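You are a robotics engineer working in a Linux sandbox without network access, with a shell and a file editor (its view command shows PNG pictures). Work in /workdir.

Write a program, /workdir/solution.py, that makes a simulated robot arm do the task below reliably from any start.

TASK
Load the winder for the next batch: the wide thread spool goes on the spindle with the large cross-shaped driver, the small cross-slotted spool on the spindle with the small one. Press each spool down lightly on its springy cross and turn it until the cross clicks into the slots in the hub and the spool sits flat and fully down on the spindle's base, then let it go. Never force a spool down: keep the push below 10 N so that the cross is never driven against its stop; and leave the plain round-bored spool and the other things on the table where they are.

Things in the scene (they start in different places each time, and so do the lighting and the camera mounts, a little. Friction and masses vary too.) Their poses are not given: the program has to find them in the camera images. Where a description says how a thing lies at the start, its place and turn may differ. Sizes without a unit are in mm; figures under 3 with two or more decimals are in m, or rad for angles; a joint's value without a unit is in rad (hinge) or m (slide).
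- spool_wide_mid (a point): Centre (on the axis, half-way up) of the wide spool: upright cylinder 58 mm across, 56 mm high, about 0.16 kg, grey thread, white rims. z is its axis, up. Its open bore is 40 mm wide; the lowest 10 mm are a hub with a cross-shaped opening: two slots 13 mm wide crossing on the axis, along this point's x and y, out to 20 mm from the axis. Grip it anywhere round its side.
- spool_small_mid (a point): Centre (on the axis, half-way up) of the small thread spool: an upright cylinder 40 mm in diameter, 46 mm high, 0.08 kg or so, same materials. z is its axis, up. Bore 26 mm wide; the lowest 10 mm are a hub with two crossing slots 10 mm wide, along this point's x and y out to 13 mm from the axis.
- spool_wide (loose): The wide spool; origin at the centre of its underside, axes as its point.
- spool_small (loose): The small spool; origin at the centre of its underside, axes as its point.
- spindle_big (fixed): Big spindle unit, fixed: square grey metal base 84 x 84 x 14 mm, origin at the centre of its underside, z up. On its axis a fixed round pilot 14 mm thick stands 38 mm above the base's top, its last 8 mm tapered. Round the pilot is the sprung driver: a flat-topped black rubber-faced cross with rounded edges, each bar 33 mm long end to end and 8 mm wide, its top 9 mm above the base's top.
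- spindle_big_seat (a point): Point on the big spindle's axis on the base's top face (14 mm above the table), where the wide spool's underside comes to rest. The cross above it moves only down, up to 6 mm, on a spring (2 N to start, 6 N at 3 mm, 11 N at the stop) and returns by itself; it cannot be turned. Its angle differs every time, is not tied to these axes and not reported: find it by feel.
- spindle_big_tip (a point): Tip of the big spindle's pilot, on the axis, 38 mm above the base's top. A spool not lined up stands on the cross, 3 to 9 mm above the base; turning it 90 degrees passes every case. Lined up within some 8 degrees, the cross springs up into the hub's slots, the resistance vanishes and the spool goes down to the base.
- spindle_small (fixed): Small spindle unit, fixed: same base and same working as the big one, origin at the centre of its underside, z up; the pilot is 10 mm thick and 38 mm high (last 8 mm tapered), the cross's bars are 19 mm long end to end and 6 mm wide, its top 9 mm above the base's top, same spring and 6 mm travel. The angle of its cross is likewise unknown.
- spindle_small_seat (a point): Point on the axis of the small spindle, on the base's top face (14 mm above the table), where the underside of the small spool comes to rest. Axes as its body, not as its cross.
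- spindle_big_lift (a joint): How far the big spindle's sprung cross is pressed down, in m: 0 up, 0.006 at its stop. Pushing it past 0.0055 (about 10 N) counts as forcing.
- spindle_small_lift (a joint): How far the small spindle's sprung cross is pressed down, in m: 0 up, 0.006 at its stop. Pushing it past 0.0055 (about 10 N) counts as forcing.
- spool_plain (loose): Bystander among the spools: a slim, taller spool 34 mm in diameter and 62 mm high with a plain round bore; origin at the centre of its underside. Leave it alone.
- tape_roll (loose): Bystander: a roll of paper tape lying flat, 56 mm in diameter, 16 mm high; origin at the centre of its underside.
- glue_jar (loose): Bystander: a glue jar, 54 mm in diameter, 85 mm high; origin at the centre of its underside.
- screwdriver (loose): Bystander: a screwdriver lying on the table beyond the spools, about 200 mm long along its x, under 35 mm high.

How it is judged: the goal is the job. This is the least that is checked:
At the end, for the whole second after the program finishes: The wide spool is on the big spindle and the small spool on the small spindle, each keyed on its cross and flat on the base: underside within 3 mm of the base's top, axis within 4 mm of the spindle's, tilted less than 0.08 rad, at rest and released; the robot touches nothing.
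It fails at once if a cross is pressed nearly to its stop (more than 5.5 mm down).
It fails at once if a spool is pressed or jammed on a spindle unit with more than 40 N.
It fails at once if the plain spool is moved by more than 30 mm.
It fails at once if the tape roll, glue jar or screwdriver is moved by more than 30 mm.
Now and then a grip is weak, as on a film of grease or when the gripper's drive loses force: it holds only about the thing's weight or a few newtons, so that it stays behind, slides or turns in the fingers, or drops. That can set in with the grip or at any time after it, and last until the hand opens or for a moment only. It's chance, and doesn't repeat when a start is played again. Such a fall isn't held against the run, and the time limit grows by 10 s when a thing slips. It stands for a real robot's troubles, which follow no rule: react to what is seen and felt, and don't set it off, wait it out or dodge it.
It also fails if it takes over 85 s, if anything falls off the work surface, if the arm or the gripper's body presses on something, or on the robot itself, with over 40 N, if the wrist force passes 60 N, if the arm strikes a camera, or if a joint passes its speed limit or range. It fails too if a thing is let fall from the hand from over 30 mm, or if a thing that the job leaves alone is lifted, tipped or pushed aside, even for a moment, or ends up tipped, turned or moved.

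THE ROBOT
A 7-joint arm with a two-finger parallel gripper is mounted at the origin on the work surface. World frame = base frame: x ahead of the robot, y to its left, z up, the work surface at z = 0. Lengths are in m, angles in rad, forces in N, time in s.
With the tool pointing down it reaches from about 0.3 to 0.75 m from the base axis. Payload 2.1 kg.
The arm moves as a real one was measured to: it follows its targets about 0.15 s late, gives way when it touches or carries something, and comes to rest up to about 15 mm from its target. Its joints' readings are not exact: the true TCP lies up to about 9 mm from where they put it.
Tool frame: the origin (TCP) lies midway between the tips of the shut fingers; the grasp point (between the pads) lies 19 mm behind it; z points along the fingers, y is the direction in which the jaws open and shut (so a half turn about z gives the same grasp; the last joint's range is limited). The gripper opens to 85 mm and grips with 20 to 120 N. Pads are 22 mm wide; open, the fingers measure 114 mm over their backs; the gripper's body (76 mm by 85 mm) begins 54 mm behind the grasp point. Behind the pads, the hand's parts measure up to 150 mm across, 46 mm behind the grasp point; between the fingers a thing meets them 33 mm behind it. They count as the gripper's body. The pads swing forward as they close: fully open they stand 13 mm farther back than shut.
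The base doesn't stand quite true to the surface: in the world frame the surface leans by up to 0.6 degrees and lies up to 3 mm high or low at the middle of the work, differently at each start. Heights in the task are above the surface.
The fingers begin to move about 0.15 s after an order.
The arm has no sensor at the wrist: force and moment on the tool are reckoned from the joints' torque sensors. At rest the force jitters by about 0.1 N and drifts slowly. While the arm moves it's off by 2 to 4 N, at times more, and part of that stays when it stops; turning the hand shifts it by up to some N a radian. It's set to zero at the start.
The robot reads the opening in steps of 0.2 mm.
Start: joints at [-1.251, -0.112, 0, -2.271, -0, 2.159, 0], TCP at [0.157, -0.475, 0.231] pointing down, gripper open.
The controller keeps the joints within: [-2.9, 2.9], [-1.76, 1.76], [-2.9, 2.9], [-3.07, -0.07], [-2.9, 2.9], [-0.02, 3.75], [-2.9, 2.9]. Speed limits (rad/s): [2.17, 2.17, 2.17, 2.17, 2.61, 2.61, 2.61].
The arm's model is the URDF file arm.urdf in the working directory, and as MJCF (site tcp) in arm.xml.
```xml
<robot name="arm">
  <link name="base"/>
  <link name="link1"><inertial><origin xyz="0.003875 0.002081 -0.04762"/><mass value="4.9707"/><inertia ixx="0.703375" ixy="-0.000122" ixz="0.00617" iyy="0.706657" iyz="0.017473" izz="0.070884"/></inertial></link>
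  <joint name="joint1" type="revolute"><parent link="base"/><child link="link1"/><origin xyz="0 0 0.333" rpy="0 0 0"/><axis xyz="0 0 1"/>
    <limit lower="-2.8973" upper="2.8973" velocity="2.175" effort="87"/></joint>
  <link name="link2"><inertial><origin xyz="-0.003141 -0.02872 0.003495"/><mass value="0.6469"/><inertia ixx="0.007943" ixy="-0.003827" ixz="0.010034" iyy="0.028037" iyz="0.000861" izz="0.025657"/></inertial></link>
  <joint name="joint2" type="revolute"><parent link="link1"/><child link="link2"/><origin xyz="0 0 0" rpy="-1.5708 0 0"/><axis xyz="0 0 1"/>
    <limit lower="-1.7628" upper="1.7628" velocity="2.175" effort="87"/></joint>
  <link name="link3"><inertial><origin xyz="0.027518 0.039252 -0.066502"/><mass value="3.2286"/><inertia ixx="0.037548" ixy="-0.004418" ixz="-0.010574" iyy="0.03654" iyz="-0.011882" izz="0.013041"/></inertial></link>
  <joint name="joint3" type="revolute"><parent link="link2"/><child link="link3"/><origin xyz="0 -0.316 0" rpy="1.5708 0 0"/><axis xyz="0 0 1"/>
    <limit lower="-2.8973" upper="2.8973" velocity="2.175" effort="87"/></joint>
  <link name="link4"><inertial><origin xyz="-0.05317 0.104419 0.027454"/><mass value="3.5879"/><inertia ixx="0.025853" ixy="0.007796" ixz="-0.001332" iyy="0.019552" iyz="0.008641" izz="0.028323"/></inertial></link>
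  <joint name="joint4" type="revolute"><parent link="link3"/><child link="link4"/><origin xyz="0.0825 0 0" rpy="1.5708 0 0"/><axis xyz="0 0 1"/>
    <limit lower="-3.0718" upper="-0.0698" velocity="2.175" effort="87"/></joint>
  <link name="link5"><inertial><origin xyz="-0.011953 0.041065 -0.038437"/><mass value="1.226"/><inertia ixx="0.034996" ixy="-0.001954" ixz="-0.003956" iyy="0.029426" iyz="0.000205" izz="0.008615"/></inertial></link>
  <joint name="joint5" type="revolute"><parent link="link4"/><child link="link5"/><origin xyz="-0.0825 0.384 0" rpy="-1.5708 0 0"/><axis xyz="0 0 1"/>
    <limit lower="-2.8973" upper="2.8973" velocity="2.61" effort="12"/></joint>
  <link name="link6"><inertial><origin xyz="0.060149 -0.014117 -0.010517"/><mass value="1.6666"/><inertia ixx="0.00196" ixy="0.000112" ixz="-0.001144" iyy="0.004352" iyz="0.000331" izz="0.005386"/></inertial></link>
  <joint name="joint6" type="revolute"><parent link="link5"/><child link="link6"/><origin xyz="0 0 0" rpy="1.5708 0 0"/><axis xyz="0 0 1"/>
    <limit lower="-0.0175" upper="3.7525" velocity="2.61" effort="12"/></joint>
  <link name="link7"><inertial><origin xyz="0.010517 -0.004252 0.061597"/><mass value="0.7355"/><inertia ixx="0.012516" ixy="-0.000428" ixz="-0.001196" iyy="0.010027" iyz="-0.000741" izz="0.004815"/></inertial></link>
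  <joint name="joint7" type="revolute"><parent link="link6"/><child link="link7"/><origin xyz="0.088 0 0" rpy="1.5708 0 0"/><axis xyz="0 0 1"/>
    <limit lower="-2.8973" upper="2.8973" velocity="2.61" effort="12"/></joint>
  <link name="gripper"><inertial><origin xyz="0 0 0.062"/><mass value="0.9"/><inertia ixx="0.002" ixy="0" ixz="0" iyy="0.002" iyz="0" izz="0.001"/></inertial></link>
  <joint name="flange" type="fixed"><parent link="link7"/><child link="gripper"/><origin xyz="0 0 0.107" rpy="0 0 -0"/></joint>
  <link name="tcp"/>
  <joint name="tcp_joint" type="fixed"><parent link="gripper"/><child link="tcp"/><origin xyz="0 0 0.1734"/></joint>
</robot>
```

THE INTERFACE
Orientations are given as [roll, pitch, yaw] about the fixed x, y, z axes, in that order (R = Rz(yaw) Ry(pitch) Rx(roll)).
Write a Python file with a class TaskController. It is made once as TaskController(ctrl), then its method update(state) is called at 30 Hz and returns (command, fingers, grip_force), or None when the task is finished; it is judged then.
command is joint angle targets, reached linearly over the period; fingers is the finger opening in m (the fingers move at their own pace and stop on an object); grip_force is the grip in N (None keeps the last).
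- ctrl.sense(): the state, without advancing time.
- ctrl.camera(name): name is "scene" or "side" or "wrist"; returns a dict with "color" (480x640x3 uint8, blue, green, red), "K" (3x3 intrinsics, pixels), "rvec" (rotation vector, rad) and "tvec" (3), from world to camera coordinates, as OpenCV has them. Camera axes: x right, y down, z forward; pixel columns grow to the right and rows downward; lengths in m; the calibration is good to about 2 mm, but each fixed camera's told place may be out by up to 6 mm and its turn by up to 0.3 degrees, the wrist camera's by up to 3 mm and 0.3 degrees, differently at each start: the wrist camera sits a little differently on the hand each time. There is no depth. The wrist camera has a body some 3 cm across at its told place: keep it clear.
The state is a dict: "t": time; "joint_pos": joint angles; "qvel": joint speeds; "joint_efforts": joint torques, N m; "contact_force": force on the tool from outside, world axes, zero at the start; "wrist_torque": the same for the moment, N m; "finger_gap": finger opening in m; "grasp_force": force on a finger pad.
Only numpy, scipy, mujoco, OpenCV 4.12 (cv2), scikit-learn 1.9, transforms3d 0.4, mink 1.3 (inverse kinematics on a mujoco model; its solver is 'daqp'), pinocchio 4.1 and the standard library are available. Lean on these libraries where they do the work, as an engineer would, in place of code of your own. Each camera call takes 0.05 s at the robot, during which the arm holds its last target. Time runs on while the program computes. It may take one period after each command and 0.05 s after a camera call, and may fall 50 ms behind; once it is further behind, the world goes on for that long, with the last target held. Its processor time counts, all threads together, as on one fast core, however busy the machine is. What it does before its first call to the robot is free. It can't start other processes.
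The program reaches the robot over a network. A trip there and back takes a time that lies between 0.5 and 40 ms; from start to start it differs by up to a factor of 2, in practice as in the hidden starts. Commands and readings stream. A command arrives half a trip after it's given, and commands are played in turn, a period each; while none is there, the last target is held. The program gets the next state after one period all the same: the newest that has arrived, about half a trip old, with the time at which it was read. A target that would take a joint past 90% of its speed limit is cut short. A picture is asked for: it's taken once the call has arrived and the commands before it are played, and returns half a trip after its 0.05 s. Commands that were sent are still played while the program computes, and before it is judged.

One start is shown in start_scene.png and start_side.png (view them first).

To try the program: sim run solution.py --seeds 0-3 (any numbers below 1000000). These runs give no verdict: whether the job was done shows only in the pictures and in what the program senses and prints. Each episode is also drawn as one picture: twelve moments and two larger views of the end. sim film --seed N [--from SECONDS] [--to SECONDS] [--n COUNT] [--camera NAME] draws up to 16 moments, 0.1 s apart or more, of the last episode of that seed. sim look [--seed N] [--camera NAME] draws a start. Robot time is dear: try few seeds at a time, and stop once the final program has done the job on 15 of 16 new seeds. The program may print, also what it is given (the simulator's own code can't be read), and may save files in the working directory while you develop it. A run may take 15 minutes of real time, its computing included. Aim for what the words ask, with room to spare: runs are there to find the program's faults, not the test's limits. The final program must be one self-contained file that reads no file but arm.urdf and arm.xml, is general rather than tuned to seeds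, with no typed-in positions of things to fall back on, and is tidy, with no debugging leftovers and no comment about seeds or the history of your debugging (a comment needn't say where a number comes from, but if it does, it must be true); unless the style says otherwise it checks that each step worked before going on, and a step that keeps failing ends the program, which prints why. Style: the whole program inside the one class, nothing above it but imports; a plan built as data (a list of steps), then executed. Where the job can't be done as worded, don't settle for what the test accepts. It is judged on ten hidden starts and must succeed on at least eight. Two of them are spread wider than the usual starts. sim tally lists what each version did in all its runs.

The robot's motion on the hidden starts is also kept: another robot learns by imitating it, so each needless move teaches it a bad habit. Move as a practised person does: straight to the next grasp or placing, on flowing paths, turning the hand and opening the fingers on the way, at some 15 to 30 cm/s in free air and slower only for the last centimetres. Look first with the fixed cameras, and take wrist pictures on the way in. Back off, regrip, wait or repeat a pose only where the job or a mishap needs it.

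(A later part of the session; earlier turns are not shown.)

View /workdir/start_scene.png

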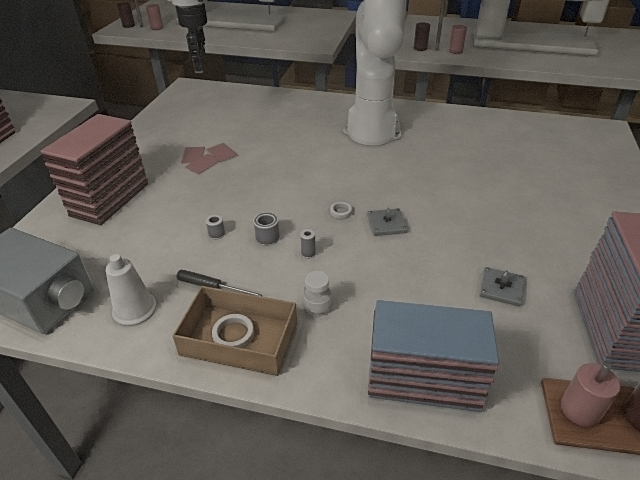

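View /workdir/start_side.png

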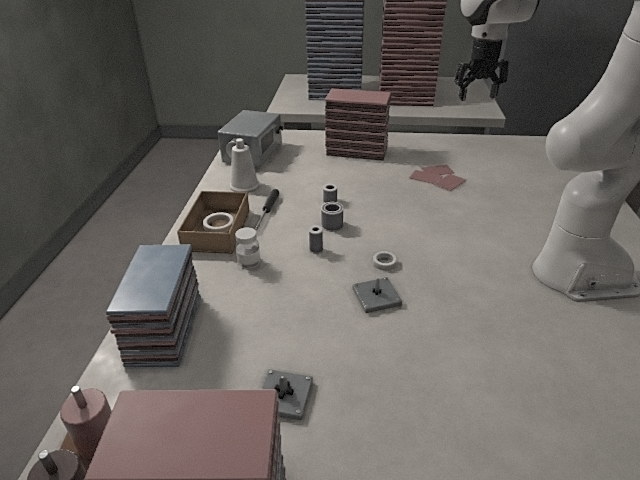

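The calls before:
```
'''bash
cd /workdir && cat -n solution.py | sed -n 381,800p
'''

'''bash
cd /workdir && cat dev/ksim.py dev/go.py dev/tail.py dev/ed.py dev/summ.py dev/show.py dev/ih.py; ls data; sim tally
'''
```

```text
   381	        return self.point()[2] - spool.spindle.pos[2]
   382	
   383	    def is_on(self, spool, spindle):
   384	        miss = spool.pos - spindle.pos
   385	        return np.linalg.norm(miss[:2]) < 0.008 and miss[2] < self.PILOT - 0.008
   386	
   387	    def let_go(self, spool):
   388	        self.opening = spool.opening
   389	        if spool.held:
   390	            spool.pos = self.tcp + self.axes @ spool.offset
   391	        if self.state["contact_force"][2] > 8 and not spool.held:
   392	            self.steer(self.Z, self.point()[2] + 0.02, ramp=0.2)
   393	        elif self.pressing:
   394	            self.steer(self.Z, self.point()[2], ramp=0.15)
   395	        spool.held, self.load = False, 0.0
   396	        opened = yield from self.until(lambda: self.state["finger_gap"] > 2 * spool.radius + 0.003, 1.5)
   397	        self.pressing = False
   398	        self.check(opened, "the fingers do not open")
   399	
   400	    def check_hold(self, spool, view):
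   401	        """Measures the spool's place in the hand and checks that it has not slid."""
   402	        spool.pos = expected = view.tcp + view.axes @ spool.offset
   403	        self.check(self.sight_spool(spool, 0.004, view), "it is not seen in the hand")
   404	        spool.offset = view.axes.T @ (spool.pos - view.tcp)
   405	        self.check(np.linalg.norm(spool.pos - expected) < 0.006, "it slid in the fingers")
   406	
   407	    def align(self, spool):
   408	        """Aims the spool at its spindle from one picture of both; tells if the spindle was seen."""
   409	        view = self.shoot("wrist")
   410	        self.check_hold(spool, view)
   411	        yield
   412	        seen = self.sight_spindle(spool, view)
   413	        self.steer(self.OFFSET, spool.offset, ramp=0.3)
   414	        self.steer(self.XY, spool.spindle.pos[:2], ramp=0.3 if self.remaining() < 0.01 else 0.4)
   415	        return seen
   416	
   417	    # ------------------------------------------------------------------ choosing poses
   418	
   419	    def obstacles(self, but):
   420	        """(place, radius, top) of everything standing on the table except one thing."""
   421	        things = [(t.pos[:2], t.radius, t.height + self.BASE_TOP * any(self.is_on(t, s) for s in self.spindles.values()))
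   422	                  for t in self.things.values() if t is not but]
   423	        pilots = [(s.pos[:2], 0.01, self.BASE_TOP + self.PILOT) for s in self.spindles.values()]
   424	        return things + pilots
   425	
   426	    def clear_height(self, spool, goal, least=0.0):
   427	        """A height that clears the pilots and all that stands near the way to the goal."""
   428	        way = np.linspace(self.point()[:2], goal[:2], 40)
   429	        tops = [top for place, radius, top in self.obstacles(spool)
   430	                if np.linalg.norm(way - place, axis=1).min() < radius + 0.075]
   431	        return max(tops + [self.BASE_TOP + self.PILOT, least]) + 0.027
   432	
   433	    def free_place(self, spool):
   434	        """The nearest place on the table with room for the spool and the fingers."""
   435	        here, yaw = self.goal()[:2], self.goal()[3:4]
   436	        if np.linalg.norm(here - spool.stood[:2]) < 0.02:
   437	            return spool.stood[:2]
   438	        shifts = self.grid(0.12, 0.015)[:, :2]
   439	        for place in here + shifts[np.argsort(np.linalg.norm(shifts, axis=1))]:
   440	            gaps = [np.linalg.norm(place - other) - radius for other, radius, _ in self.obstacles(spool)]
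   441	            gaps += [np.linalg.norm(place - s.pos[:2]) - 1.42 * self.BASE_HALF for s in self.spindles.values()]
   442	            if (min(gaps) > spool.radius + 0.02 and np.linalg.norm(place) < np.linalg.norm(here) + 0.01
   443	                    and self.clearance(spool, np.r_[place, spool.floor], yaw)[0] > 0.02):
   444	                return place
   445	        return spool.stood[:2]
   446	
   447	    def clearance(self, spool, place, yaws):
   448	        """Room between the open fingers and the nearest obstacle, for each yaw."""
   449	        room = np.full(len(yaws), 0.025)
   450	        for other, radius, top in self.obstacles(spool):
   451	            dx, dy = other - place[:2]
   452	            behind_tips = top - (place[2] + spool.height - spool.grip_depth)
   453	            if np.hypot(dx, dy) < 0.02 or behind_tips < -0.012:
   454	                continue
   455	            back = spool.opening / 2 + np.interp(behind_tips, [0.01, 0.065], [0.015, 0.04])
   456	            along = np.abs(dx * np.cos(yaws) + dy * np.sin(yaws)) - 0.018
   457	            across = np.abs(dy * np.cos(yaws) - dx * np.sin(yaws)) - back
   458	            gap = np.hypot(along.clip(0), across.clip(0)) + np.maximum(along, across).clip(None, 0)
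   459	            room = np.minimum(room, gap - radius)
   460	        return room
   461	
   462	    def turn_start(self, spindle):
   463	        """The yaw from which a quarter turn keeps the wrist camera on the robot's side."""
   464	        return np.arctan2(spindle.pos[1], spindle.pos[0]) - np.pi / 4
   465	
   466	    def grasp_yaw(self, spool):
   467	        """The yaw with room for the fingers that adds the least turning."""
   468	        spindle = spool.spindle
   469	        if self.is_on(spool, spindle):
   470	            return self.turn_start(spindle)
   471	        bearing = np.arctan2(spool.pos[1], spool.pos[0])
   472	        yaws = bearing + np.linspace(-1.6, 1.6, 65)
   473	        turning = np.abs(yaws - self.goal()[3]) + 1.2 * np.abs(yaws - self.turn_start(spindle))
   474	        return yaws[np.argmax(self.clearance(spool, spool.pos, yaws) - 0.002 * turning)]
   475	
   476	    # ------------------------------------------------------------------ motion
   477	
   478	    def read(self, state):
   479	        self.state = state
   480	        self.data.qpos[:] = state["joint_pos"]
   481	        mujoco.mj_kinematics(self.model, self.data)
   482	        self.tcp = self.data.site_xpos[0].copy()
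   483	        self.axes = self.data.site_xmat[0].reshape(3, 3).copy()
   484	
   485	    def point(self):
   486	        """Where the working point is now."""
   487	        return self.tcp + self.axes @ self.ref[self.OFFSET]
   488	
   489	    def goal(self):
   490	        return self.ref + self.queue.sum(axis=0)
   491	
   492	    def remaining(self):
   493	        return np.linalg.norm(self.queue[:, self.XY].sum(axis=0))
   494	
   495	    def steer(self, part, target, speed=SPEED, ramp=RAMP, delay=0.0, cruise=None):
   496	        """Lays a smooth move over those under way, so that this part ends at the target."""
   497	        change = np.zeros(7)
   498	        change[part] = target - self.goal()[part]
   499	        cruise = np.linalg.norm(change) / speed if cruise is None else cruise
   500	        shares = np.convolve(np.ones(int(cruise / self.DT) + 1), np.hanning(round(ramp / self.DT) + 2)[1:-1])
   501	        first = round(delay / self.DT)
   502	        self.queue[first:first + len(shares)] += np.outer(shares / shares.sum(), change)
   503	
   504	    def brake(self):
   505	        """Drops the moves under way and comes to rest, quickly in height and gently sideways."""
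   506	        step, self.queue[:] = self.queue[0].copy(), 0
   507	        periods = np.where(np.arange(7) == self.Z, 4, 9)
   508	        self.queue[:9] = step * np.cos(np.pi / 2 * np.minimum(np.arange(1, 10)[:, None] / periods, 1)) ** 2
   509	
   510	    def travel(self, place, height, yaw, offset):
   511	        """One flowing move to above a place; from low down it rises before it goes sideways."""
   512	        goal = self.goal()
   513	        cruise = max(np.linalg.norm(place[:2] - goal[:2]) / self.SPEED, abs(yaw - goal[3]) / self.YAW_SPEED)
   514	        climb = height - self.ref[2]
   515	        delay = 0.0
   516	        if climb > 0:
   517	            self.steer(self.Z, height, speed=0.2, ramp=0.55)
   518	            delay = max(np.argmax(np.cumsum(self.queue[:, self.Z]) > climb - 0.045) * self.DT - 0.07, 0)
   519	        else:
   520	            self.steer(self.Z, height, cruise=cruise)
   521	        for part, target in ((self.XY, place[:2]), (self.YAW, yaw), (self.OFFSET, offset)):
   522	            self.steer(part, target, delay=delay, cruise=cruise)
   523	
   524	    def solve_ik(self):
   525	        turn = mink.SO3.from_rpy_radians(np.pi, 0, self.ref[3])
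   526	        tcp = self.ref[:3] - turn.apply(self.ref[self.OFFSET])
   527	        self.reach_task.set_target(mink.SE3.from_rotation_and_translation(turn, tcp))
   528	        for _ in range(2):
   529	            step = mink.solve_ik(self.config, [self.reach_task, self.elbow_task], 1.0, "daqp", 1e-6,
   530	                                 limits=self.limits)
   531	            self.config.integrate_inplace(step, 1.0)
   532	        return self.config.q.copy()
   533	
   534	    def servo(self):
   535	        """Advances the reference and returns the joint targets that make the soft arm follow it.
   536	
   537	        The targets lead the reference by the spring stretch that inertia, damping, friction and
   538	        the load call for. Feedback trims the rest, except vertically while pressing.
   539	        """
   540	        self.ref += self.queue[0]
   541	        self.queue = np.vstack([self.queue[1:], np.zeros(7)])
   542	        q = self.solve_ik()
   543	        speed = (q - self.history[-1][1]) / self.DT
   544	        self.data.qpos[:], self.data.qvel[:] = q, speed
   545	        self.data.qacc[:] = 0 if self.pressing else np.clip((speed - self.joint_speed) / self.DT, -5, 5)
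   546	        self.joint_speed = speed
   547	        mujoco.mj_inverse(self.model, self.data)
   548	        jac = np.zeros((6, 7))
   549	        mujoco.mj_jacBody(self.model, self.data, jac[:3], jac[3:], self.model.body("gripper").id)
   550	        stiffness = np.diag(self.JOINT_K) + jac.T * self.FLANGE_K @ jac
   551	        damping = np.diag(self.JOINT_D) + jac.T * self.FLANGE_D @ jac
   552	        friction = self.FRICTION + self.FRICTION_PER_LOAD * np.abs(self.state["joint_efforts"])
   553	
   554	        times, past = map(np.array, zip(*self.history))
   555	        due = np.array([np.interp(self.state["t"] - self.LAG, times, joint) for joint in past.T])
   556	        self.history.append((self.state["t"], q))
   557	        error = due - self.state["joint_pos"]
   558	        self.twist_lag = jac[5] @ error
   559	        if self.pressing:
   560	            free = [0, 1, 3, 4, 5, 6]
   561	            error[free] -= np.linalg.solve(jac[:, free], np.eye(6)[2]) * (jac[2] @ error)
   562	        calm = 1 / (1 + (np.linalg.norm(jac[:3] @ self.state["qvel"]) / 0.06) ** 2)
   563	        if abs(speed[6]) > 0.1:
   564	            error[6] = 0
   565	        self.slide = np.clip(self.slide + self.DT * (speed / 0.002 + (self.ks if self.pressing else 700) * calm * error), -1, 1)
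   566	        if True:
   567	            self.trim += self.DT * (self.ki if self.pressing else 2.0) * calm * (stiffness @ error.clip(-0.01, 0.01))
   568	            self.trim = np.clip(self.trim, -2 * friction, 2 * friction)
   569	        torque = (self.data.qfrc_inverse + damping @ speed + 0.9 * friction * self.slide
   570	                  + self.trim + jac[2] * (self.load + self.SAG))
   571	        return q + np.linalg.solve(stiffness, torque) + self.kp * self.pressing * error
   572	
   573	    # ------------------------------------------------------------------ pictures
   574	
   575	    def shoot(self, name):
   576	        """A picture with its camera's pose, as brightness and, for the wrist, as blueness."""
   577	        shot = self.ctrl.camera(name)
   578	        self.read(self.ctrl.sense())
   579	        turn = cv2.Rodrigues(np.asarray(shot["rvec"], float))[0]
   580	        view = SimpleNamespace(K=shot["K"], R=turn, eye=-turn.T @ np.ravel(shot["tvec"]))
   581	        color = shot["color"].astype(np.float32)
   582	        view.grey = cv2.cvtColor(color, cv2.COLOR_BGR2GRAY)
   583	        if name == "wrist":
   584	            view.grey = cv2.GaussianBlur(view.grey, (0, 0), 0.7)
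   585	            blue, red = (cv2.GaussianBlur(color[..., i], (0, 0), 0.8) + 5 for i in (0, 2))
   586	            view.blue = 300 * np.log(blue / red)
   587	            if self.mount is not None:
   588	                view.axes = (self.mount.turn @ turn).T
   589	                view.tcp = view.eye - view.axes @ self.mount.told
   590	                view.eye = view.tcp + view.axes @ self.mount.true
   591	                view.gap = self.state["finger_gap"]
   592	        return view
   593	
   594	    @staticmethod
   595	    def project(view, points):
   596	        rays = (points - view.eye) @ (view.K @ view.R).T
   597	        return rays[..., :2] / rays[..., 2:]
   598	
   599	    @staticmethod
   600	    def sample(image, pixels):
   601	        return cv2.remap(image, pixels.astype(np.float32), None, cv2.INTER_LINEAR, borderMode=cv2.BORDER_REPLICATE)
   602	
   603	    @staticmethod
   604	    def circle(count):
   605	        angles = np.arange(count) * 2 * np.pi / count
   606	        return np.c_[np.cos(angles), np.sin(angles), np.zeros(count)]
   607	
   608	    # ------------------------------------------------------------------ fixed cameras
   609	
   610	    def plan_view(self, view, height):
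   611	        """The log picture laid out on a map of the level at this height."""
   612	        corner = view.R @ (np.r_[self.MAP_CORNER, height] - view.eye)
   613	        warp = view.K @ np.c_[view.R[:, 1] * self.CELL, view.R[:, 0] * self.CELL, corner]
   614	        return cv2.warpPerspective(np.log(view.grey + 8), warp, self.MAP_SHAPE[::-1],
   615	                                   flags=cv2.INTER_LINEAR | cv2.WARP_INVERSE_MAP,
   616	                                   borderMode=cv2.BORDER_REPLICATE)
   617	
   618	    def slopes(self, view, height, faint):
   619	        """Edge directions on a plan view, shrunk where the edge is fainter than given."""
   620	        plan = self.plan_view(view, height)
   621	        gx, gy = cv2.Sobel(plan, -1, 0, 1) / 8, cv2.Sobel(plan, -1, 1, 0) / 8
   622	        size = np.sqrt(gx * gx + gy * gy + faint ** 2)
   623	        return gx / size, gy / size
   624	
   625	    def darkness(self, view, height, size):
   626	        """How much darker than their surroundings spots of this size are, from 0 to 1."""
   627	        plan = self.plan_view(view, height)
   628	        cells = round(size / self.CELL) | 1
   629	        around = cv2.morphologyEx(cv2.blur(plan, (5, 5)), cv2.MORPH_CLOSE, np.ones((41, 41), np.uint8))
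   630	        return np.clip((around - cv2.blur(plan, (cells, cells))) / 0.5, 0, 1)
   631	
   632	    def round_score(self, view, name):
   633	        radius, height, edges = self.ROUND[name]
   634	        gx, gy = self.slopes(view, height, 0.02 if name in ("jar", "tape") else 0.08)
   635	        x, y = np.mgrid[-17:18, -17:18] * self.CELL
   636	        distance = np.hypot(x, y) + 1e-9
   637	        rings = [np.exp(-0.5 * ((distance - r) / 0.0012) ** 2) for r, _ in edges]
   638	        kernel = sum(weight * ring / ring.sum() for ring, (_, weight) in zip(rings, edges)) / distance
   639	        score = cv2.filter2D(gx, -1, kernel * x) + cv2.filter2D(gy, -1, kernel * y)
   640	        if name == "tape":
   641	            return score
   642	        if name == "jar":
   643	            return score * (1 - cv2.blur(np.hypot(gx, gy), (13, 13)))
   644	        return score * (0.2 + 0.8 * self.darkness(view, height / 4, 1.2 * radius))
   645	
   646	    def base_scores(self, view, yaws):
   647	        gx, gy = self.slopes(view, self.BASE_TOP, 0.04)
   648	        x, y = np.mgrid[-32:33, -32:33] * self.CELL
   649	        scores = []
   650	        for yaw in yaws:
   651	            c, s = float(np.cos(yaw)), float(np.sin(yaw))
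   652	            u, v = np.abs(x * c + y * s), np.abs(y * c - x * s)
   653	            outline = np.exp(-0.5 * ((np.maximum(u, v) - self.BASE_HALF) / 0.0015) ** 2)
   654	            alignment = (gx * c + gy * s) ** 2 - (gy * c - gx * s) ** 2
   655	            scores.append(cv2.filter2D(alignment, -1, outline * np.sign(u - v) / outline.sum()))
   656	        return np.array(scores) * (0.5 + 0.5 * self.darkness(view, self.BASE_TOP + self.CROSS, 0.014))
   657	
   658	    def best_place(self, maps, taken):
   659	        """The best place within reach by both cameras' maps, outside the taken discs.
   660	
   661	        Returns the place, its score, and each camera's own best cell near it.
   662	        """
   663	        disc = cv2.getStructuringElement(cv2.MORPH_ELLIPSE, (13, 13))
   664	        total = np.mean([cv2.dilate(m, disc) for m in maps], axis=0)
   665	        x, y = np.ogrid[:self.MAP_SHAPE[0], :self.MAP_SHAPE[1]]
   666	        x, y = x * self.CELL + self.MAP_CORNER[0], y * self.CELL + self.MAP_CORNER[1]
   667	        for place, radius in taken:
   668	            total[(x - place[0]) ** 2 + (y - place[1]) ** 2 < radius ** 2] = 0
   669	        total[x * x + y * y > 0.8 ** 2] = 0
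   670	        corner = np.maximum(np.array(np.unravel_index(total.argmax(), total.shape)) - 6, 0)
   671	        windows = [m[corner[0]:corner[0] + 13, corner[1]:corner[1] + 13] for m in maps]
   672	        cells = [corner + np.unravel_index(w.argmax(), w.shape) for w in windows]
   673	        weights = [max(w.max(), 0.01) ** 3 for w in windows]
   674	        return self.MAP_CORNER + self.CELL * np.average(cells, axis=0, weights=weights), total.max(), cells
   675	
   676	    def cross_darkness(self, view, place):
   677	        """How dark three arms of a cross are where only the big cross reaches."""
   678	        def rings(radii):
   679	            points = np.r_[place, self.BASE_TOP + self.CROSS] + np.multiply.outer(radii, self.circle(48))
   680	            return np.log(self.sample(view.grey, self.project(view, points)) + 8)
   681	
   682	        arms = np.sort(rings([0.012, 0.013, 0.014, 0.015]).mean(axis=0).reshape(4, 12), axis=0)
   683	        return np.median(rings([0.024, 0.028])) - arms[1:3].mean(axis=0).min()
   684	
   685	    def survey(self):
   686	        """Finds the spindles, the spools and the bystanders with the two fixed cameras."""
   687	        views = [self.shoot("scene"), self.shoot("side")]
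   688	        yaws = np.arange(12) * np.pi / 24
   689	        stacks = [self.base_scores(view, yaws) for view in views]
   690	        taken, bases = [], []
   691	        for _ in range(2):
   692	            place, score, cells = self.best_place([s.max(axis=0) for s in stacks], taken)
   693	            self.check(score > 0.25, "two spindles are not to be seen")
   694	            fits = [s[:, i, j] for s, (i, j) in zip(stacks, cells)]
   695	            size = sum(fit.max() ** 3 * self.cross_darkness(view, self.MAP_CORNER + self.CELL * cell)
   696	                       for view, cell, fit in zip(views, cells, fits)) / sum(fit.max() ** 3 for fit in fits)
   697	            bases.append(SimpleNamespace(pos=np.r_[place, self.BASE_TOP], yaw=yaws[np.argmax(sum(fits))],
   698	                                         size=size, sighted=False, score=score))
   699	            taken.append((place, 0.06))
   700	        self.spindles = dict(zip(("small", "big"), sorted(bases, key=lambda base: base.size)))
   701	
   702	        maps = {name: [self.round_score(view, name) for view in views] for name in self.ROUND}
   703	        for name in sorted(maps, key=lambda name: -self.best_place(maps[name], taken)[1]):
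   704	            radius, height, _ = self.ROUND[name]
   705	            place, score, _ = self.best_place(maps[name], taken)
   706	            if score < 0.3:
   707	                self.check(name not in self.SPOOLS, f"the {name} spool is not to be seen")
   708	                continue
   709	            taken.append((place, radius + 0.018))
   710	            thing = SimpleNamespace(name=name, pos=np.r_[place, 0], radius=radius, height=height, score=score)
   711	            if name in self.SPOOLS:
   712	                vars(thing).update(self.SPOOLS[name], spindle=self.spindles[self.SPOOLS[name]["spindle"]],
   713	                                   held=False, sighted=False, failures=0, stood=thing.pos, floor=0.0)
   714	            self.things[name] = thing
   715	
   716	    # ------------------------------------------------------------------ wrist camera
   717	
   718	    def open_pixels(self, view, spool=None, fingers=True):
   719	        """1 where the picture shows the table, 0 where the hand or the given spool is in the way."""
   720	        def box(x, ys, zs):
   721	            return view.tcp + np.array([(a, y, z) for a in (-x, x) for y in ys for z in zs]) @ view.axes.T
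   722	
   723	        half = view.gap / 2
   724	        tip = 0.002 - 0.013 * (view.gap / 0.085) ** 2.5
   725	        solids = []
   726	        for side in (-1, 1) if fingers else ():
   727	            solids += [box(0.012, (side * half, side * (half + 0.01)), (tip - 0.04, tip)),
   728	                       box(0.009, (side * half, side * (half + 0.02)), (tip - 0.04, tip - 0.01)),
   729	                       box(0.015, (side * half, side * (half + 0.035)), (tip - 0.07, tip - 0.04))]
   730	        if spool is not None:
   731	            rim = spool.pos + (spool.radius + 0.0025) * self.circle(24)
   732	            solids.append(np.vstack([rim, rim + [0, 0, spool.height]]))
   733	        mask = np.zeros(view.grey.shape, np.float32)
   734	        mask[6:-40, 6:-6] = 1
   735	        for solid in solids:
   736	            cv2.fillConvexPoly(mask, cv2.convexHull(self.project(view, solid).round().astype(np.int32)), 0)
   737	        return mask
   738	
   739	    def edge_normals(self, view, points, tangents, outwards):
   740	        """Pixels of edge points, and the unit image directions in which the picture brightens."""
   741	        pixels = self.project(view, points)
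   742	        along = self.project(view, points + 1e-4 * tangents) - pixels
   743	        normals = np.c_[along[:, 1], -along[:, 0]] / np.linalg.norm(along, axis=1, keepdims=True)
   744	        out = self.project(view, points + 1e-4 * outwards) - pixels
   745	        return pixels, normals * np.sign(np.sum(normals * out, axis=1, keepdims=True))
   746	
   747	    def lock_on(self, view, image, mask, edges, pos, shifts, step):
   748	        """The shift of pos at which the most edge points lie on edges, and its score."""
   749	        points, tangents, outwards = edges
   750	        _, normals = self.edge_normals(view, pos + points, tangents, outwards)
   751	        pixels = self.project(view, pos + points + shifts[:, None])
   752	        rise = self.sample(image, pixels + step * normals) - self.sample(image, pixels - step * normals)
   753	        scores = (np.tanh(rise / 20) * self.sample(mask, pixels)).mean(axis=1)
   754	        return pos + shifts[scores.argmax()], scores.max()
   755	
   756	    def fit_edges(self, view, image, mask, edges, pos, spread, reaches, span=0.75):
   757	        """Fits the pose of an edge model to the picture, held to pos by the given spreads.
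   758	
   759	        Returns the position, the small turn, and the share of visible points that found an edge.
   760	        """
   761	        points, tangents, outwards = edges
   762	
   763	        def place(x):
   764	            return pos + x[:3] * spread[:3] + points @ cv2.Rodrigues(x[3:] * spread[3:])[0].T
   765	
   766	        x = np.zeros(6)
   767	        for reach in reaches:
   768	            pixels, normals = self.edge_normals(view, place(x), tangents, outwards)
   769	            steps = np.arange(-reach, reach + 0.1, 0.25)
   770	            lines = pixels[:, None] + steps[:, None] * normals[:, None]
   771	            across = span * normals[:, None]
   772	            rise = self.sample(image, lines + across) - self.sample(image, lines - across)
   773	            best = np.argmax(rise * np.exp(-0.25 * (steps / reach) ** 2), axis=1)
   774	            visible = self.sample(mask, pixels[None])[0] > 0.99
   775	            used = visible & (rise.max(axis=1) > 4) & (best > 0) & (best < len(steps) - 1)
   776	            if used.sum() < 12:
   777	                return pos, np.zeros(3), 0.0
   778	            found, soft = pixels + steps[best, None] * normals, reach / 3
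   779	
   780	            def misses(x):
   781	                return np.sum((self.project(view, place(x)) - found) * normals, axis=1)[used]
   782	
   783	            x = least_squares(lambda x: np.r_[soft * np.arctan(misses(x) / soft), x],
   784	                              x, method="lm", xtol=1e-3, ftol=1e-3).x
   785	        return pos + x[:3] * spread[:3], x[3:] * spread[3:], np.sum(np.abs(misses(x)) < 0.75 + span / 2) / visible.sum()
   786	
   787	    @staticmethod
   788	    def grid(reach, pitch, levels=(0,)):
   789	        side = np.arange(-reach, reach + pitch / 2, pitch)
   790	        return np.array(np.meshgrid(side, side, levels)).reshape(3, -1).T
   791	
   792	    def calibrate_mount(self):
   793	        """Finds where the wrist camera really sits on the hand, from the open finger pads."""
   794	        view = self.shoot("wrist")
   795	        half, tip = self.state["finger_gap"] / 2, -0.0135
   796	        rows = []
   797	        for side in (-1, 1):
   798	            rows += [((x, side * half, tip), (1, 0, 0), (0, -side, 0)) for x in np.linspace(-0.007, 0.007, 12)]
   799	            rows += [((0.0105, side * half, tip - z), (0, 0, 1), (1, 0, 0)) for z in np.linspace(0.004, 0.016, 8)]
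   800	            rows += [((-0.011, side * (half + y), tip), (0, 1, 0), (-1, 0, 0)) for y in np.linspace(0.001, 0.006, 6)]
```

```text
from offl import *
from types import SimpleNamespace as NS
from multiprocessing import Pool
XML=open('/workdir/arm.xml').read()
class World:
    def __init__(s,seed,c0):
        s.kw=c0
        r=s.r=np.random.default_rng(seed);s.wide=seed%2==0
        R,sl,bl,bw,pr,oz,m=(.029,.0065,.0165,.004,.007,.02,.16) if s.wide else (.02,.005,.0095,.003,.005,.016,.08)
        s.oz=oz;s.w=m*9.81;er=r.uniform(.0012,.002);mu=r.uniform(.6,1.1)
        s.off=np.r_[r.normal(0,.0015),0,oz];tilt=r.normal(0,.014,2)*c0.get('tilt',1);q=(R*.75-sl)/2
        hub=''.join(f'<geom type="box" size="{q} {q} .005" pos="{a*(sl+q)} {b*(sl+q)} -.005" mass="{m/4}" friction=".3" contype="1" conaffinity="2" solref=".004 1"/>' for a in(-1,1) for b in(-1,1))
        x=XML.replace('<site name="tcp" pos="0 0 0.1734"/>',f'<site name="tcp" pos="0 0 0.1734"/><body name="sp" pos="{s.off[0]} 0 {.1734+oz}" euler="{tilt[0]} {tilt[1]} 0">{hub}</body>')
        s.p=np.array([r.uniform(.36,.63),r.uniform(.05,.42),.014]);g=f'contype="2" conaffinity="1" solref=".004 1" friction="{mu}"';cr=''
        for t in(0,np.pi/2):
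            cr+=f'<frame euler="0 0 {t}"><geom type="box" size="{bl-er} {bw-er} .0045" pos="0 0 .0045" mass=".005" {g}/><geom type="box" size="{bl} {bw} {.0045-er/2}" pos="0 0 {.0045-er/2}" mass=".005" {g}/>'
            for b in(-1,1): cr+=f'<geom type="capsule" size="{er}" fromto="{er-bl} {b*(bw-er)} {.009-er} {bl-er} {b*(bw-er)} {.009-er}" mass=".001" {g}/>'
            cr+='</frame>'
        g='contype="2" conaffinity="1" solref=".004 1" friction=".3"'
        x=x.replace('</worldbody>',f'<body pos="{s.p[0]} {s.p[1]} .014" euler="0 0 {r.uniform(0,1.57)}"><geom type="box" size=".042 .042 .007" pos="0 0 -.007" {g}/><geom type="cylinder" size="{pr} .02" pos="0 0 .02" {g}/><body><joint type="slide" axis="0 0 -1" range="0 .006" stiffness="1400" springref="-.00143" damping="6" armature=".02" solreflimit=".004 1"/>{cr}</body></body></worldbody>')
        s.m=mujoco.MjModel.from_xml_string(x);o=s.m.opt;o.gravity[:]=0;o.timestep=1/990;o.cone=1;o.integrator=3;o.impratio=5;s.d=mujoco.MjData(s.m)
        s.m.dof_frictionloss[:7]=(T.FRICTION+T.FRICTION_PER_LOAD*35)*r.uniform(.8,1.25,7);s.m.dof_solimp[:7,:2]=.9999;s.m.dof_solref[:7,0]=.003;s.bias=r.normal(0,.15,7)*T.FRICTION;s.delay=r.uniform(.07,.09)
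        s.J=np.zeros((6,7+1));s.t=0;s.F=np.zeros(3);s.n=0;s.drift=r.normal(0,.8);s.peak=np.zeros(2);s.D=T.JOINT_D*r.uniform(.85,1.15,7);s.Ff=0
    def sense(s): return dict(t=s.t,joint_pos=s.d.qpos[:7].copy(),qvel=s.d.qvel[:7].copy(),contact_force=np.array([0,0,s.Ff-s.w+s.n+s.r.normal(0,.4)+s.drift*(s.d.qpos[6]-s.q7)]),finger_gap=.057 if s.wide else .039,grasp_force=40,joint_efforts=np.full(7,35.))
    def step(s,q):
        s.ts.append(s.t+1/30);s.qs.append(q);Q=np.array(s.qs[-8:]);ts=s.ts[-8:];U=np.array([np.interp(s.t-s.delay+np.arange(33)/990,ts,Q[:,j]) for j in range(7)]).T;f6=np.zeros(6)
        for k,u in enumerate(U):
            mujoco.mj_step1(s.m,s.d);mujoco.mj_jacBody(s.m,s.d,s.J[:3],s.J[3:],8);J=s.J[:,:7];e=u-s.d.qpos[:7];v=s.d.qvel[:7]
            s.d.qfrc_applied[:7]=T.JOINT_K*e-s.D*v+J.T@(T.FLANGE_K*(J@e)-T.FLANGE_D*(J@v))+s.bias-J[2]*(1.5+s.w);mujoco.mj_step2(s.m,s.d);s.t+=1/990
            if k%8==0:
                Fz=N=0
                for i in range(s.d.ncon): mujoco.mj_contactForce(s.m,s.d,i,f6);N+=f6[0];Fz+=(s.d.contact[i].frame.reshape(3,3).T@f6[:3])[2]*(1 if s.m.geom_contype[s.d.contact[i].geom2]==1 else -1)
                s.Ff+=.4*(Fz-s.Ff);s.N=getattr(s,'N',0)*.8+.2*N;s.peak=np.maximum(s.peak,[s.d.qpos[7]*1e3,s.N])
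        s.n=.9*s.n+s.r.normal(0,.22)
def trial(a):
    seed,kw=a;w=World(seed,kw);w.q7=0;w.d.qpos[:7]=[0,0,0,-2.2,0,2.2,0];c=T(w);vars(c).update(kw);r=w.r
    seat=w.p+np.r_[r.normal(0,.0004,2),r.normal(0,.0009)];c.ref[:]=[*seat[:2],seat[2]+.026,np.arctan2(seat[1],seat[0])-.785,*(w.off+np.r_[r.normal(0,.0004,2),0])]
    for _ in range(20): q=c.solve_ik()
    w.d.qpos[:7]=q;w.q7=q[6];w.ts=[0];w.qs=[q];c.history.clear();c.history.append((0,q));c.load=w.w;c.read(w.sense())
    sp=NS(spindle=NS(pos=seat),radius=.029 if w.wide else .02,weight=w.w,name='x',held=True)
    c.check_hold=lambda *a,**k:None;c.shoot=lambda *a:None;c.align=lambda *a:iter(());n=[0];tu=c.turn
    def turn(*a,**k): n[0]+=1;return tu(*a,**k)
    c.turn=turn
    def job():
        yield from c.thread(sp);yield from c.key(sp)
    c.job=job();y=c.ref[3];tot=0;lat=0;why='';log=[]
    try:
        while (o:=c.update(w.sense())) is not None:
            w.step(o[0]);tot+=abs(c.ref[3]-y);y=c.ref[3];lat=max(lat,np.linalg.norm(c.point()[:2]-seat[:2]));log.append([w.t,*((w.d.xpos[9]-w.p)*1e3),w.Ff,w.d.qpos[7]*1e3,c.ref[3],*(c.point()-seat)*1e3])
    except T.StepFailed as e: why=str(e)
    h=(w.d.xpos[9]-w.p)*1e3
    return dict(seed=seed,ok=h[2]<2.5 and not why,why=why,deg=np.degrees(tot),lift=w.peak[0],N=w.peak[1],lat=lat*1e3,n=n[0],t=w.t,end=np.linalg.norm(h[:2]),log=log)
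def batch(kw={},N=80,v=False):
    with Pool(4) as p: R=p.map(trial,[(i,kw) for i in range(N)])
    g=lambda k:np.array([r[k] for r in R])
    print(kw,'ok %d/%d'%(g('ok').sum(),N),'over88: %d'%(g('deg')>88).sum(),'lift %.1f max %.1f'%(np.median(g('lift')),g('lift').max()),'N>30: %d max %.0f'%((g('N')>30).sum(),g('N').max()),'lat %.1f p90 %.1f'%(np.median(g('lat')),np.percentile(g('lat'),90)),'stops %.2f'%g('n').mean(),'t %.1f'%g('t').mean(),'end %.1f'%g('end').max(),flush=True)
    if v:
        for r in R:
            if not r['ok'] or r['deg']>88 or r['N']>30 or r['lift']>4.3: print({k:(round(float(x),1) if isinstance(x,float) else x) for k,x in r.items() if k!='log'})
    return R
if __name__=='__main__': batch(v=True)
import sys,subprocess,re,os,pickle
os.chdir('/workdir')
open('dev/logged.py','w').write(open('solution.py').read()+open('dev/tail.py').read()+(open(sys.argv[2]).read() if len(sys.argv)>2 else ''))
o=subprocess.run(['sim','run','dev/logged.py','--seeds',sys.argv[1]],capture_output=True,text=True);t=o.stdout+o.stderr
for blk in re.split(r'(?m)^(?=seed \d+:)',t):
    m=re.match(r'seed (\d+):',blk);k=re.search(r'KEY (\d+)',blk)
    if m and k:
        s=m[1];os.rename(f'data/run_{k[1]}.pkl',f'data/r_{s}.pkl');R=pickle.load(open(f'data/r_{s}.pkl','rb'))
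        d={}
        for n,r,st in R['shots'][:3]: d[n]=r
        d['state']=R['shots'][0][2];pickle.dump(d,open(f'data/c_{s}.pkl','wb'))
print(re.sub(r'\s+KEY \d+','',t))


import pickle, time, traceback
_Base = TaskController
class _Spy:
    def __init__(s, c): s.c=c; s.shots=[]
    def sense(s): return s.c.sense()
    def camera(s, n):
        r=s.c.camera(n); s.shots.append((n,r,s.c.sense())); return r
class TaskController(_Base):
    def __init__(s, ctrl):
        s.L=[];s.F=[];s.E=[];s.spy=_Spy(ctrl);super().__init__(s.spy)
    def fit_edges(s, view, image, mask, edges, pos, spread, reaches, **kw):
        r=super().fit_edges(view,image,mask,edges,pos,spread,reaches,**kw)
        import sys
        who=sys._getframe(1).f_code.co_name
        s.F.append(dict(who=who,k=len(s.spy.shots)-1,t=s.state['t'],pos=r[0],turn=r[1],share=r[2],pts=r[0]+edges[0]@cv2.Rodrigues(r[1])[0].T,
            view={k:v for k,v in vars(view).items() if k in('K','R','eye','tcp','axes','gap')},mask=np.packbits(mask>0)))
        return r
    def put_down(s, spool):
        print('   at t=%.2f z=%.0f mm, speed %.2f, force %.0f'%(s.state['t'],1e3*(s.point()[2]-spool.floor),np.linalg.norm(s.queue[0,:3])*30,s.state['grasp_force']))
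        yield from super().put_down(spool)
    def update(s, st):
        try: r=super().update(st)
        except Exception: traceback.print_exc(); print(traceback.format_exc()); r=None
        g=s.job;names=[];loc={}
        while g is not None and g.gi_frame is not None:
            names.append(g.gi_code.co_name);loc.update({k:float(v) for k,v in g.gi_frame.f_locals.items() if isinstance(v,(float,np.floating))})
            sp=g.gi_frame.f_locals.get('spool')
            if sp is not None: loc['seat']=sp.spindle.pos.copy();loc['name']=sp.name
            g=g.gi_yieldfrom
        s.L.append(dict(s.state,ref=s.ref.copy(),point=s.point(),cmd=None if r is None else r[0],step=names[1] if len(names)>1 else '',loc=loc,sub=names[-1] if names else '',trim=s.trim.copy(),opening=s.opening))
        if r is None:
            key=int(s.spy.shots[0][1]['color'].astype(int).sum());print('KEY',key)
            pickle.dump(dict(L=s.L,F=s.F,shots=s.spy.shots,things={k:vars(v) for k,v in s.things.items()},spindles={k:vars(v) for k,v in s.spindles.items()},mount=vars(s.mount)),open(f'data/run_{key}.pkl','wb'))
        return r
s=open('/workdir/solution.py').read()
def between(a,b,new):
    global s
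    i=s.index(a);j=s.index(b,i);s=s[:i]+new+s[j:]
def rep(a,b):
    global s
    assert a in s,a
    s=s.replace(a,b)
def save(): open('/workdir/solution.py','w').write(s)
from offl import *
for s in sys.argv[1:]:
    R=pickle.load(open(f'data/r_{s}.pkl','rb'));L=R['L'];i=0
    while i<len(L):
        if L[i]['step']!='key': i+=1;continue
        j=i
        while j<len(L) and L[j]['step']=='key': j+=1
        K=L[i:j];h=np.array([l['point']-l['loc']['seat'] for l in K])*1e3;F=np.array([l['contact_force'][2] for l in K]);Mz=np.array([l['wrist_torque'][2] for l in K]);tu=np.array([l['sub']=='turn' for l in K])
        f0=np.median([l['contact_force'][2] for l in L[i-5:i+2]]);hs=(L[min(j+2,len(L)-1)]['point'][2]-K[-1]['loc']['seat'][2])*1e3
        k=np.argmax(np.convolve(F-f0>1.3,np.ones(3),'valid')==3) if len(F)>3 else 0
        fs=[f for f in R['F'] if f['t']>K[-1]['t']+.2][:2];miss=(fs[0]['pos']-fs[1]['pos'])*1e3 if len(fs)==2 else None
        dy=K[-1]['ref'][3]-K[0]['ref'][3];sh=(fs[1]['pos']-K[0]['loc']['seat'])*1e3 if len(fs)==2 else np.zeros(3)
        hp=Mz-np.convolve(np.r_[[Mz[0]]*8,Mz],np.ones(8)/8,'valid')[:len(Mz)]
        print(s,'%-5s t%.1f'%(K[0]['loc']['name'],K[0]['t']),'touch %.1f seat %.1f'%(h[k,2],hs),'turn h %s'%(np.round([np.median(h[tu,2]),h[tu,2].min()],1) if tu.any() else '-'),'n',int((np.diff(tu.astype(int))==1).sum()),'deg %.0f'%np.degrees(dy),'Fmax %.1f'%(F.max()-f0),'Mz %.2f'%hp.min(),'lat %.1f'%np.linalg.norm(h[:,:2],axis=1).max(),'miss',None if miss is None else miss.round(1),'shift',sh.round(1))
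        i=j
from offl import *
s=sys.argv[1];R=pickle.load(open(f'data/r_{s}.pkl','rb'));L=R['L']
if len(sys.argv)>2: L=[l for l in L if float(sys.argv[2])<=l['t']<=float(sys.argv[3])]
A={k:np.array([l[k] for l in L]) for k in('t','ref','point','contact_force','wrist_torque','finger_gap','grasp_force','joint_pos')};t=A['t']
last=None
for l in L:
    if l['step']!=last: last=l['step'];print('%.2f'%l['t'],last,l['loc'].get('name'),end=' | ')
print()
seat=np.array([l['loc'].get('seat',np.zeros(3)) for l in L]);rd=np.array([np.interp(t-.105,t,A['ref'][:,j]) for j in range(4)]).T
yaw=np.array([np.arctan2(*fk(q)[1][1::-1,0]) for q in A['joint_pos']])
plot(t,[('track mm',np.clip(1e3*(A['point']-rd[:,:3]),-7,7)),('to seat',np.clip(1e3*(A['point']-seat),-5,16)),('Fz, est',np.c_[A['contact_force'][:,2],[l['loc'].get('force',0) for l in L]]),('Fxy',A['contact_force'][:,:2]),('Mz',A['wrist_torque'][:,2]),('yaw',np.c_[A['ref'][:,3],yaw]),('gap,grip',np.c_[A['finger_gap']*1e3,A['grasp_force']]),('speed,z',np.c_[np.linalg.norm(np.gradient(A['point'],t,axis=0),axis=1),A['point'][:,2]])],'pics/a.png',H=200)
ims={}
for f in R['F']:
    if not t[0]-.1<=f['t']<=t[-1]+.1: continue
    v=f['view'];k=f['k']
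    if k not in ims: ims[k]=cv2.convertScaleAbs(R['shots'][k][1]['color'],alpha=1.3);cv2.putText(ims[k],'%.2f'%f['t'],(150,110),0,.6,(0,0,255),2)
    m=np.unpackbits(f['mask']).reshape(480,640);cv2.drawContours(ims[k],cv2.findContours(m,cv2.RETR_LIST,cv2.CHAIN_APPROX_SIMPLE)[0],-1,(255,100,0))
    X=(f['pts']-v['eye'])@(v['K']@v['R']).T
    for u in (X[:,:2]/X[:,2:]).round().astype(int):
        if 0<=u[0]<640 and 0<=u[1]<480: ims[k][u[1],u[0]]=(0,0,255)
    print('%.2f %-14s'%(f['t'],f['who']),(1e3*f['pos']).round(1),(1e3*f['turn']).round(0),'%.2f'%f['share'],(1e3*v['axes'].T@(f['pos']-v['tcp'])).round(1) if 'tcp' in v else '')
ims=[i[80:,120:600] for i in ims.values()];ims+=[ims[0]*0]*(-len(ims)%4);cv2.imwrite('pics/b.png',np.vstack([np.hstack(ims[i:i+4]) for i in range(0,len(ims),4)]))
from offl import *
from types import SimpleNamespace as NS
def ev(name,rings,ids):
  print(name)
  for s in ids:
    R=pickle.load(open(f'data/r_{s}.pkl','rb'));c=T(C(load(s)));c.calibrate_mount();L=R['L'];row=[]
    for f in R['F']:
        l=[l for l in L if l['t']<f['t']-.01]
        if f['who']!='sight_spool' or l[-1]['loc']['name']!=name or l[-1]['step'] not in('carry','thread','key'): continue
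        c.ctrl=C({'wrist':R['shots'][f['k']][1],'state':R['shots'][f['k']][2]});v=c.shoot('wrist');sp=NS(pos=f['pos'],rings=rings,height=T.ROUND[name][1]);c.sight_spool(sp,.004,v);o=1e3*v.axes.T@(sp.pos-v.tcp);row.append('%.1f/%.1f'%(o[0],o[2]))
    print(' ',s,*row)
r=T.SPOOLS['small']['rings'];ids=sys.argv[1:]
ev('small',r,ids);ev('small',[r[0]]+r[2:],ids);ev('small',[r[0],(.0201,.046,-1,-1,.1)]+r[3:],ids)
c_0.pkl
c_1.pkl
c_10.pkl
c_11.pkl
c_12.pkl
c_13.pkl
c_14.pkl
c_15.pkl
c_16.pkl
c_17.pkl
c_18.pkl
c_19.pkl
c_2.pkl
c_20.pkl
c_21.pkl
c_22.pkl
c_3.pkl
c_4.pkl
c_5.pkl
c_6.pkl
c_7.pkl
c_8.pkl
c_9.pkl
exp1.pkl
r_0.pkl
r_1.pkl
r_10.pkl
r_11.pkl
r_12.pkl
r_13.pkl
r_14.pkl
r_15.pkl
r_16.pkl
r_17.pkl
r_18.pkl
r_19.pkl
r_2.pkl
r_20.pkl
r_21.pkl
r_22.pkl
r_3.pkl
r_4.pkl
r_5.pkl
r_6.pkl
r_7.pkl
r_8.pkl
r_9.pkl
version 1, dev/cap.py: 2 runs, on seeds 0-1; peak wrist force 0 N, highest fall 0 mm, largest shift of a thing to be left alone 0 mm
version 2, dev/cap.py: 10 runs, on seeds 2-11; peak wrist force 0 N, highest fall 0 mm, largest shift of a thing to be left alone 0 mm
version 3, dev/exp1.py: 1 runs, on seeds 0; peak wrist force 3 N, highest fall 0 mm, largest shift of a thing to be left alone 0 mm
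version 4, dev/logged.py: 1 runs, on seeds 0; peak wrist force 4 N, highest fall 25 mm, largest shift of a thing to be left alone 0 mm
version 5, dev/logged.py: 1 runs, on seeds 0; peak wrist force 6 N, highest fall 17 mm, largest shift of a thing to be left alone 0 mm
version 6, dev/logged.py: 1 runs, on seeds 0; peak wrist force 6 N, highest fall 0 mm, largest shift of a thing to be left alone 0 mm
version 7, dev/logged.py: 6 runs, on seeds 1-6; peak wrist force 28 N, highest fall 1 mm, largest shift of a thing to be left alone 0 mm
version 8, dev/logged.py: 8 runs, on seeds 7-14; peak wrist force 6 N, highest fall 0 mm, largest shift of a thing to be left alone 0 mm
version 9, dev/logged.py: 8 runs, on seeds 15-22; peak wrist force 12 N, highest fall 13 mm, largest shift of a thing to be left alone 0 mm
The program as it stands hasn't run.
```

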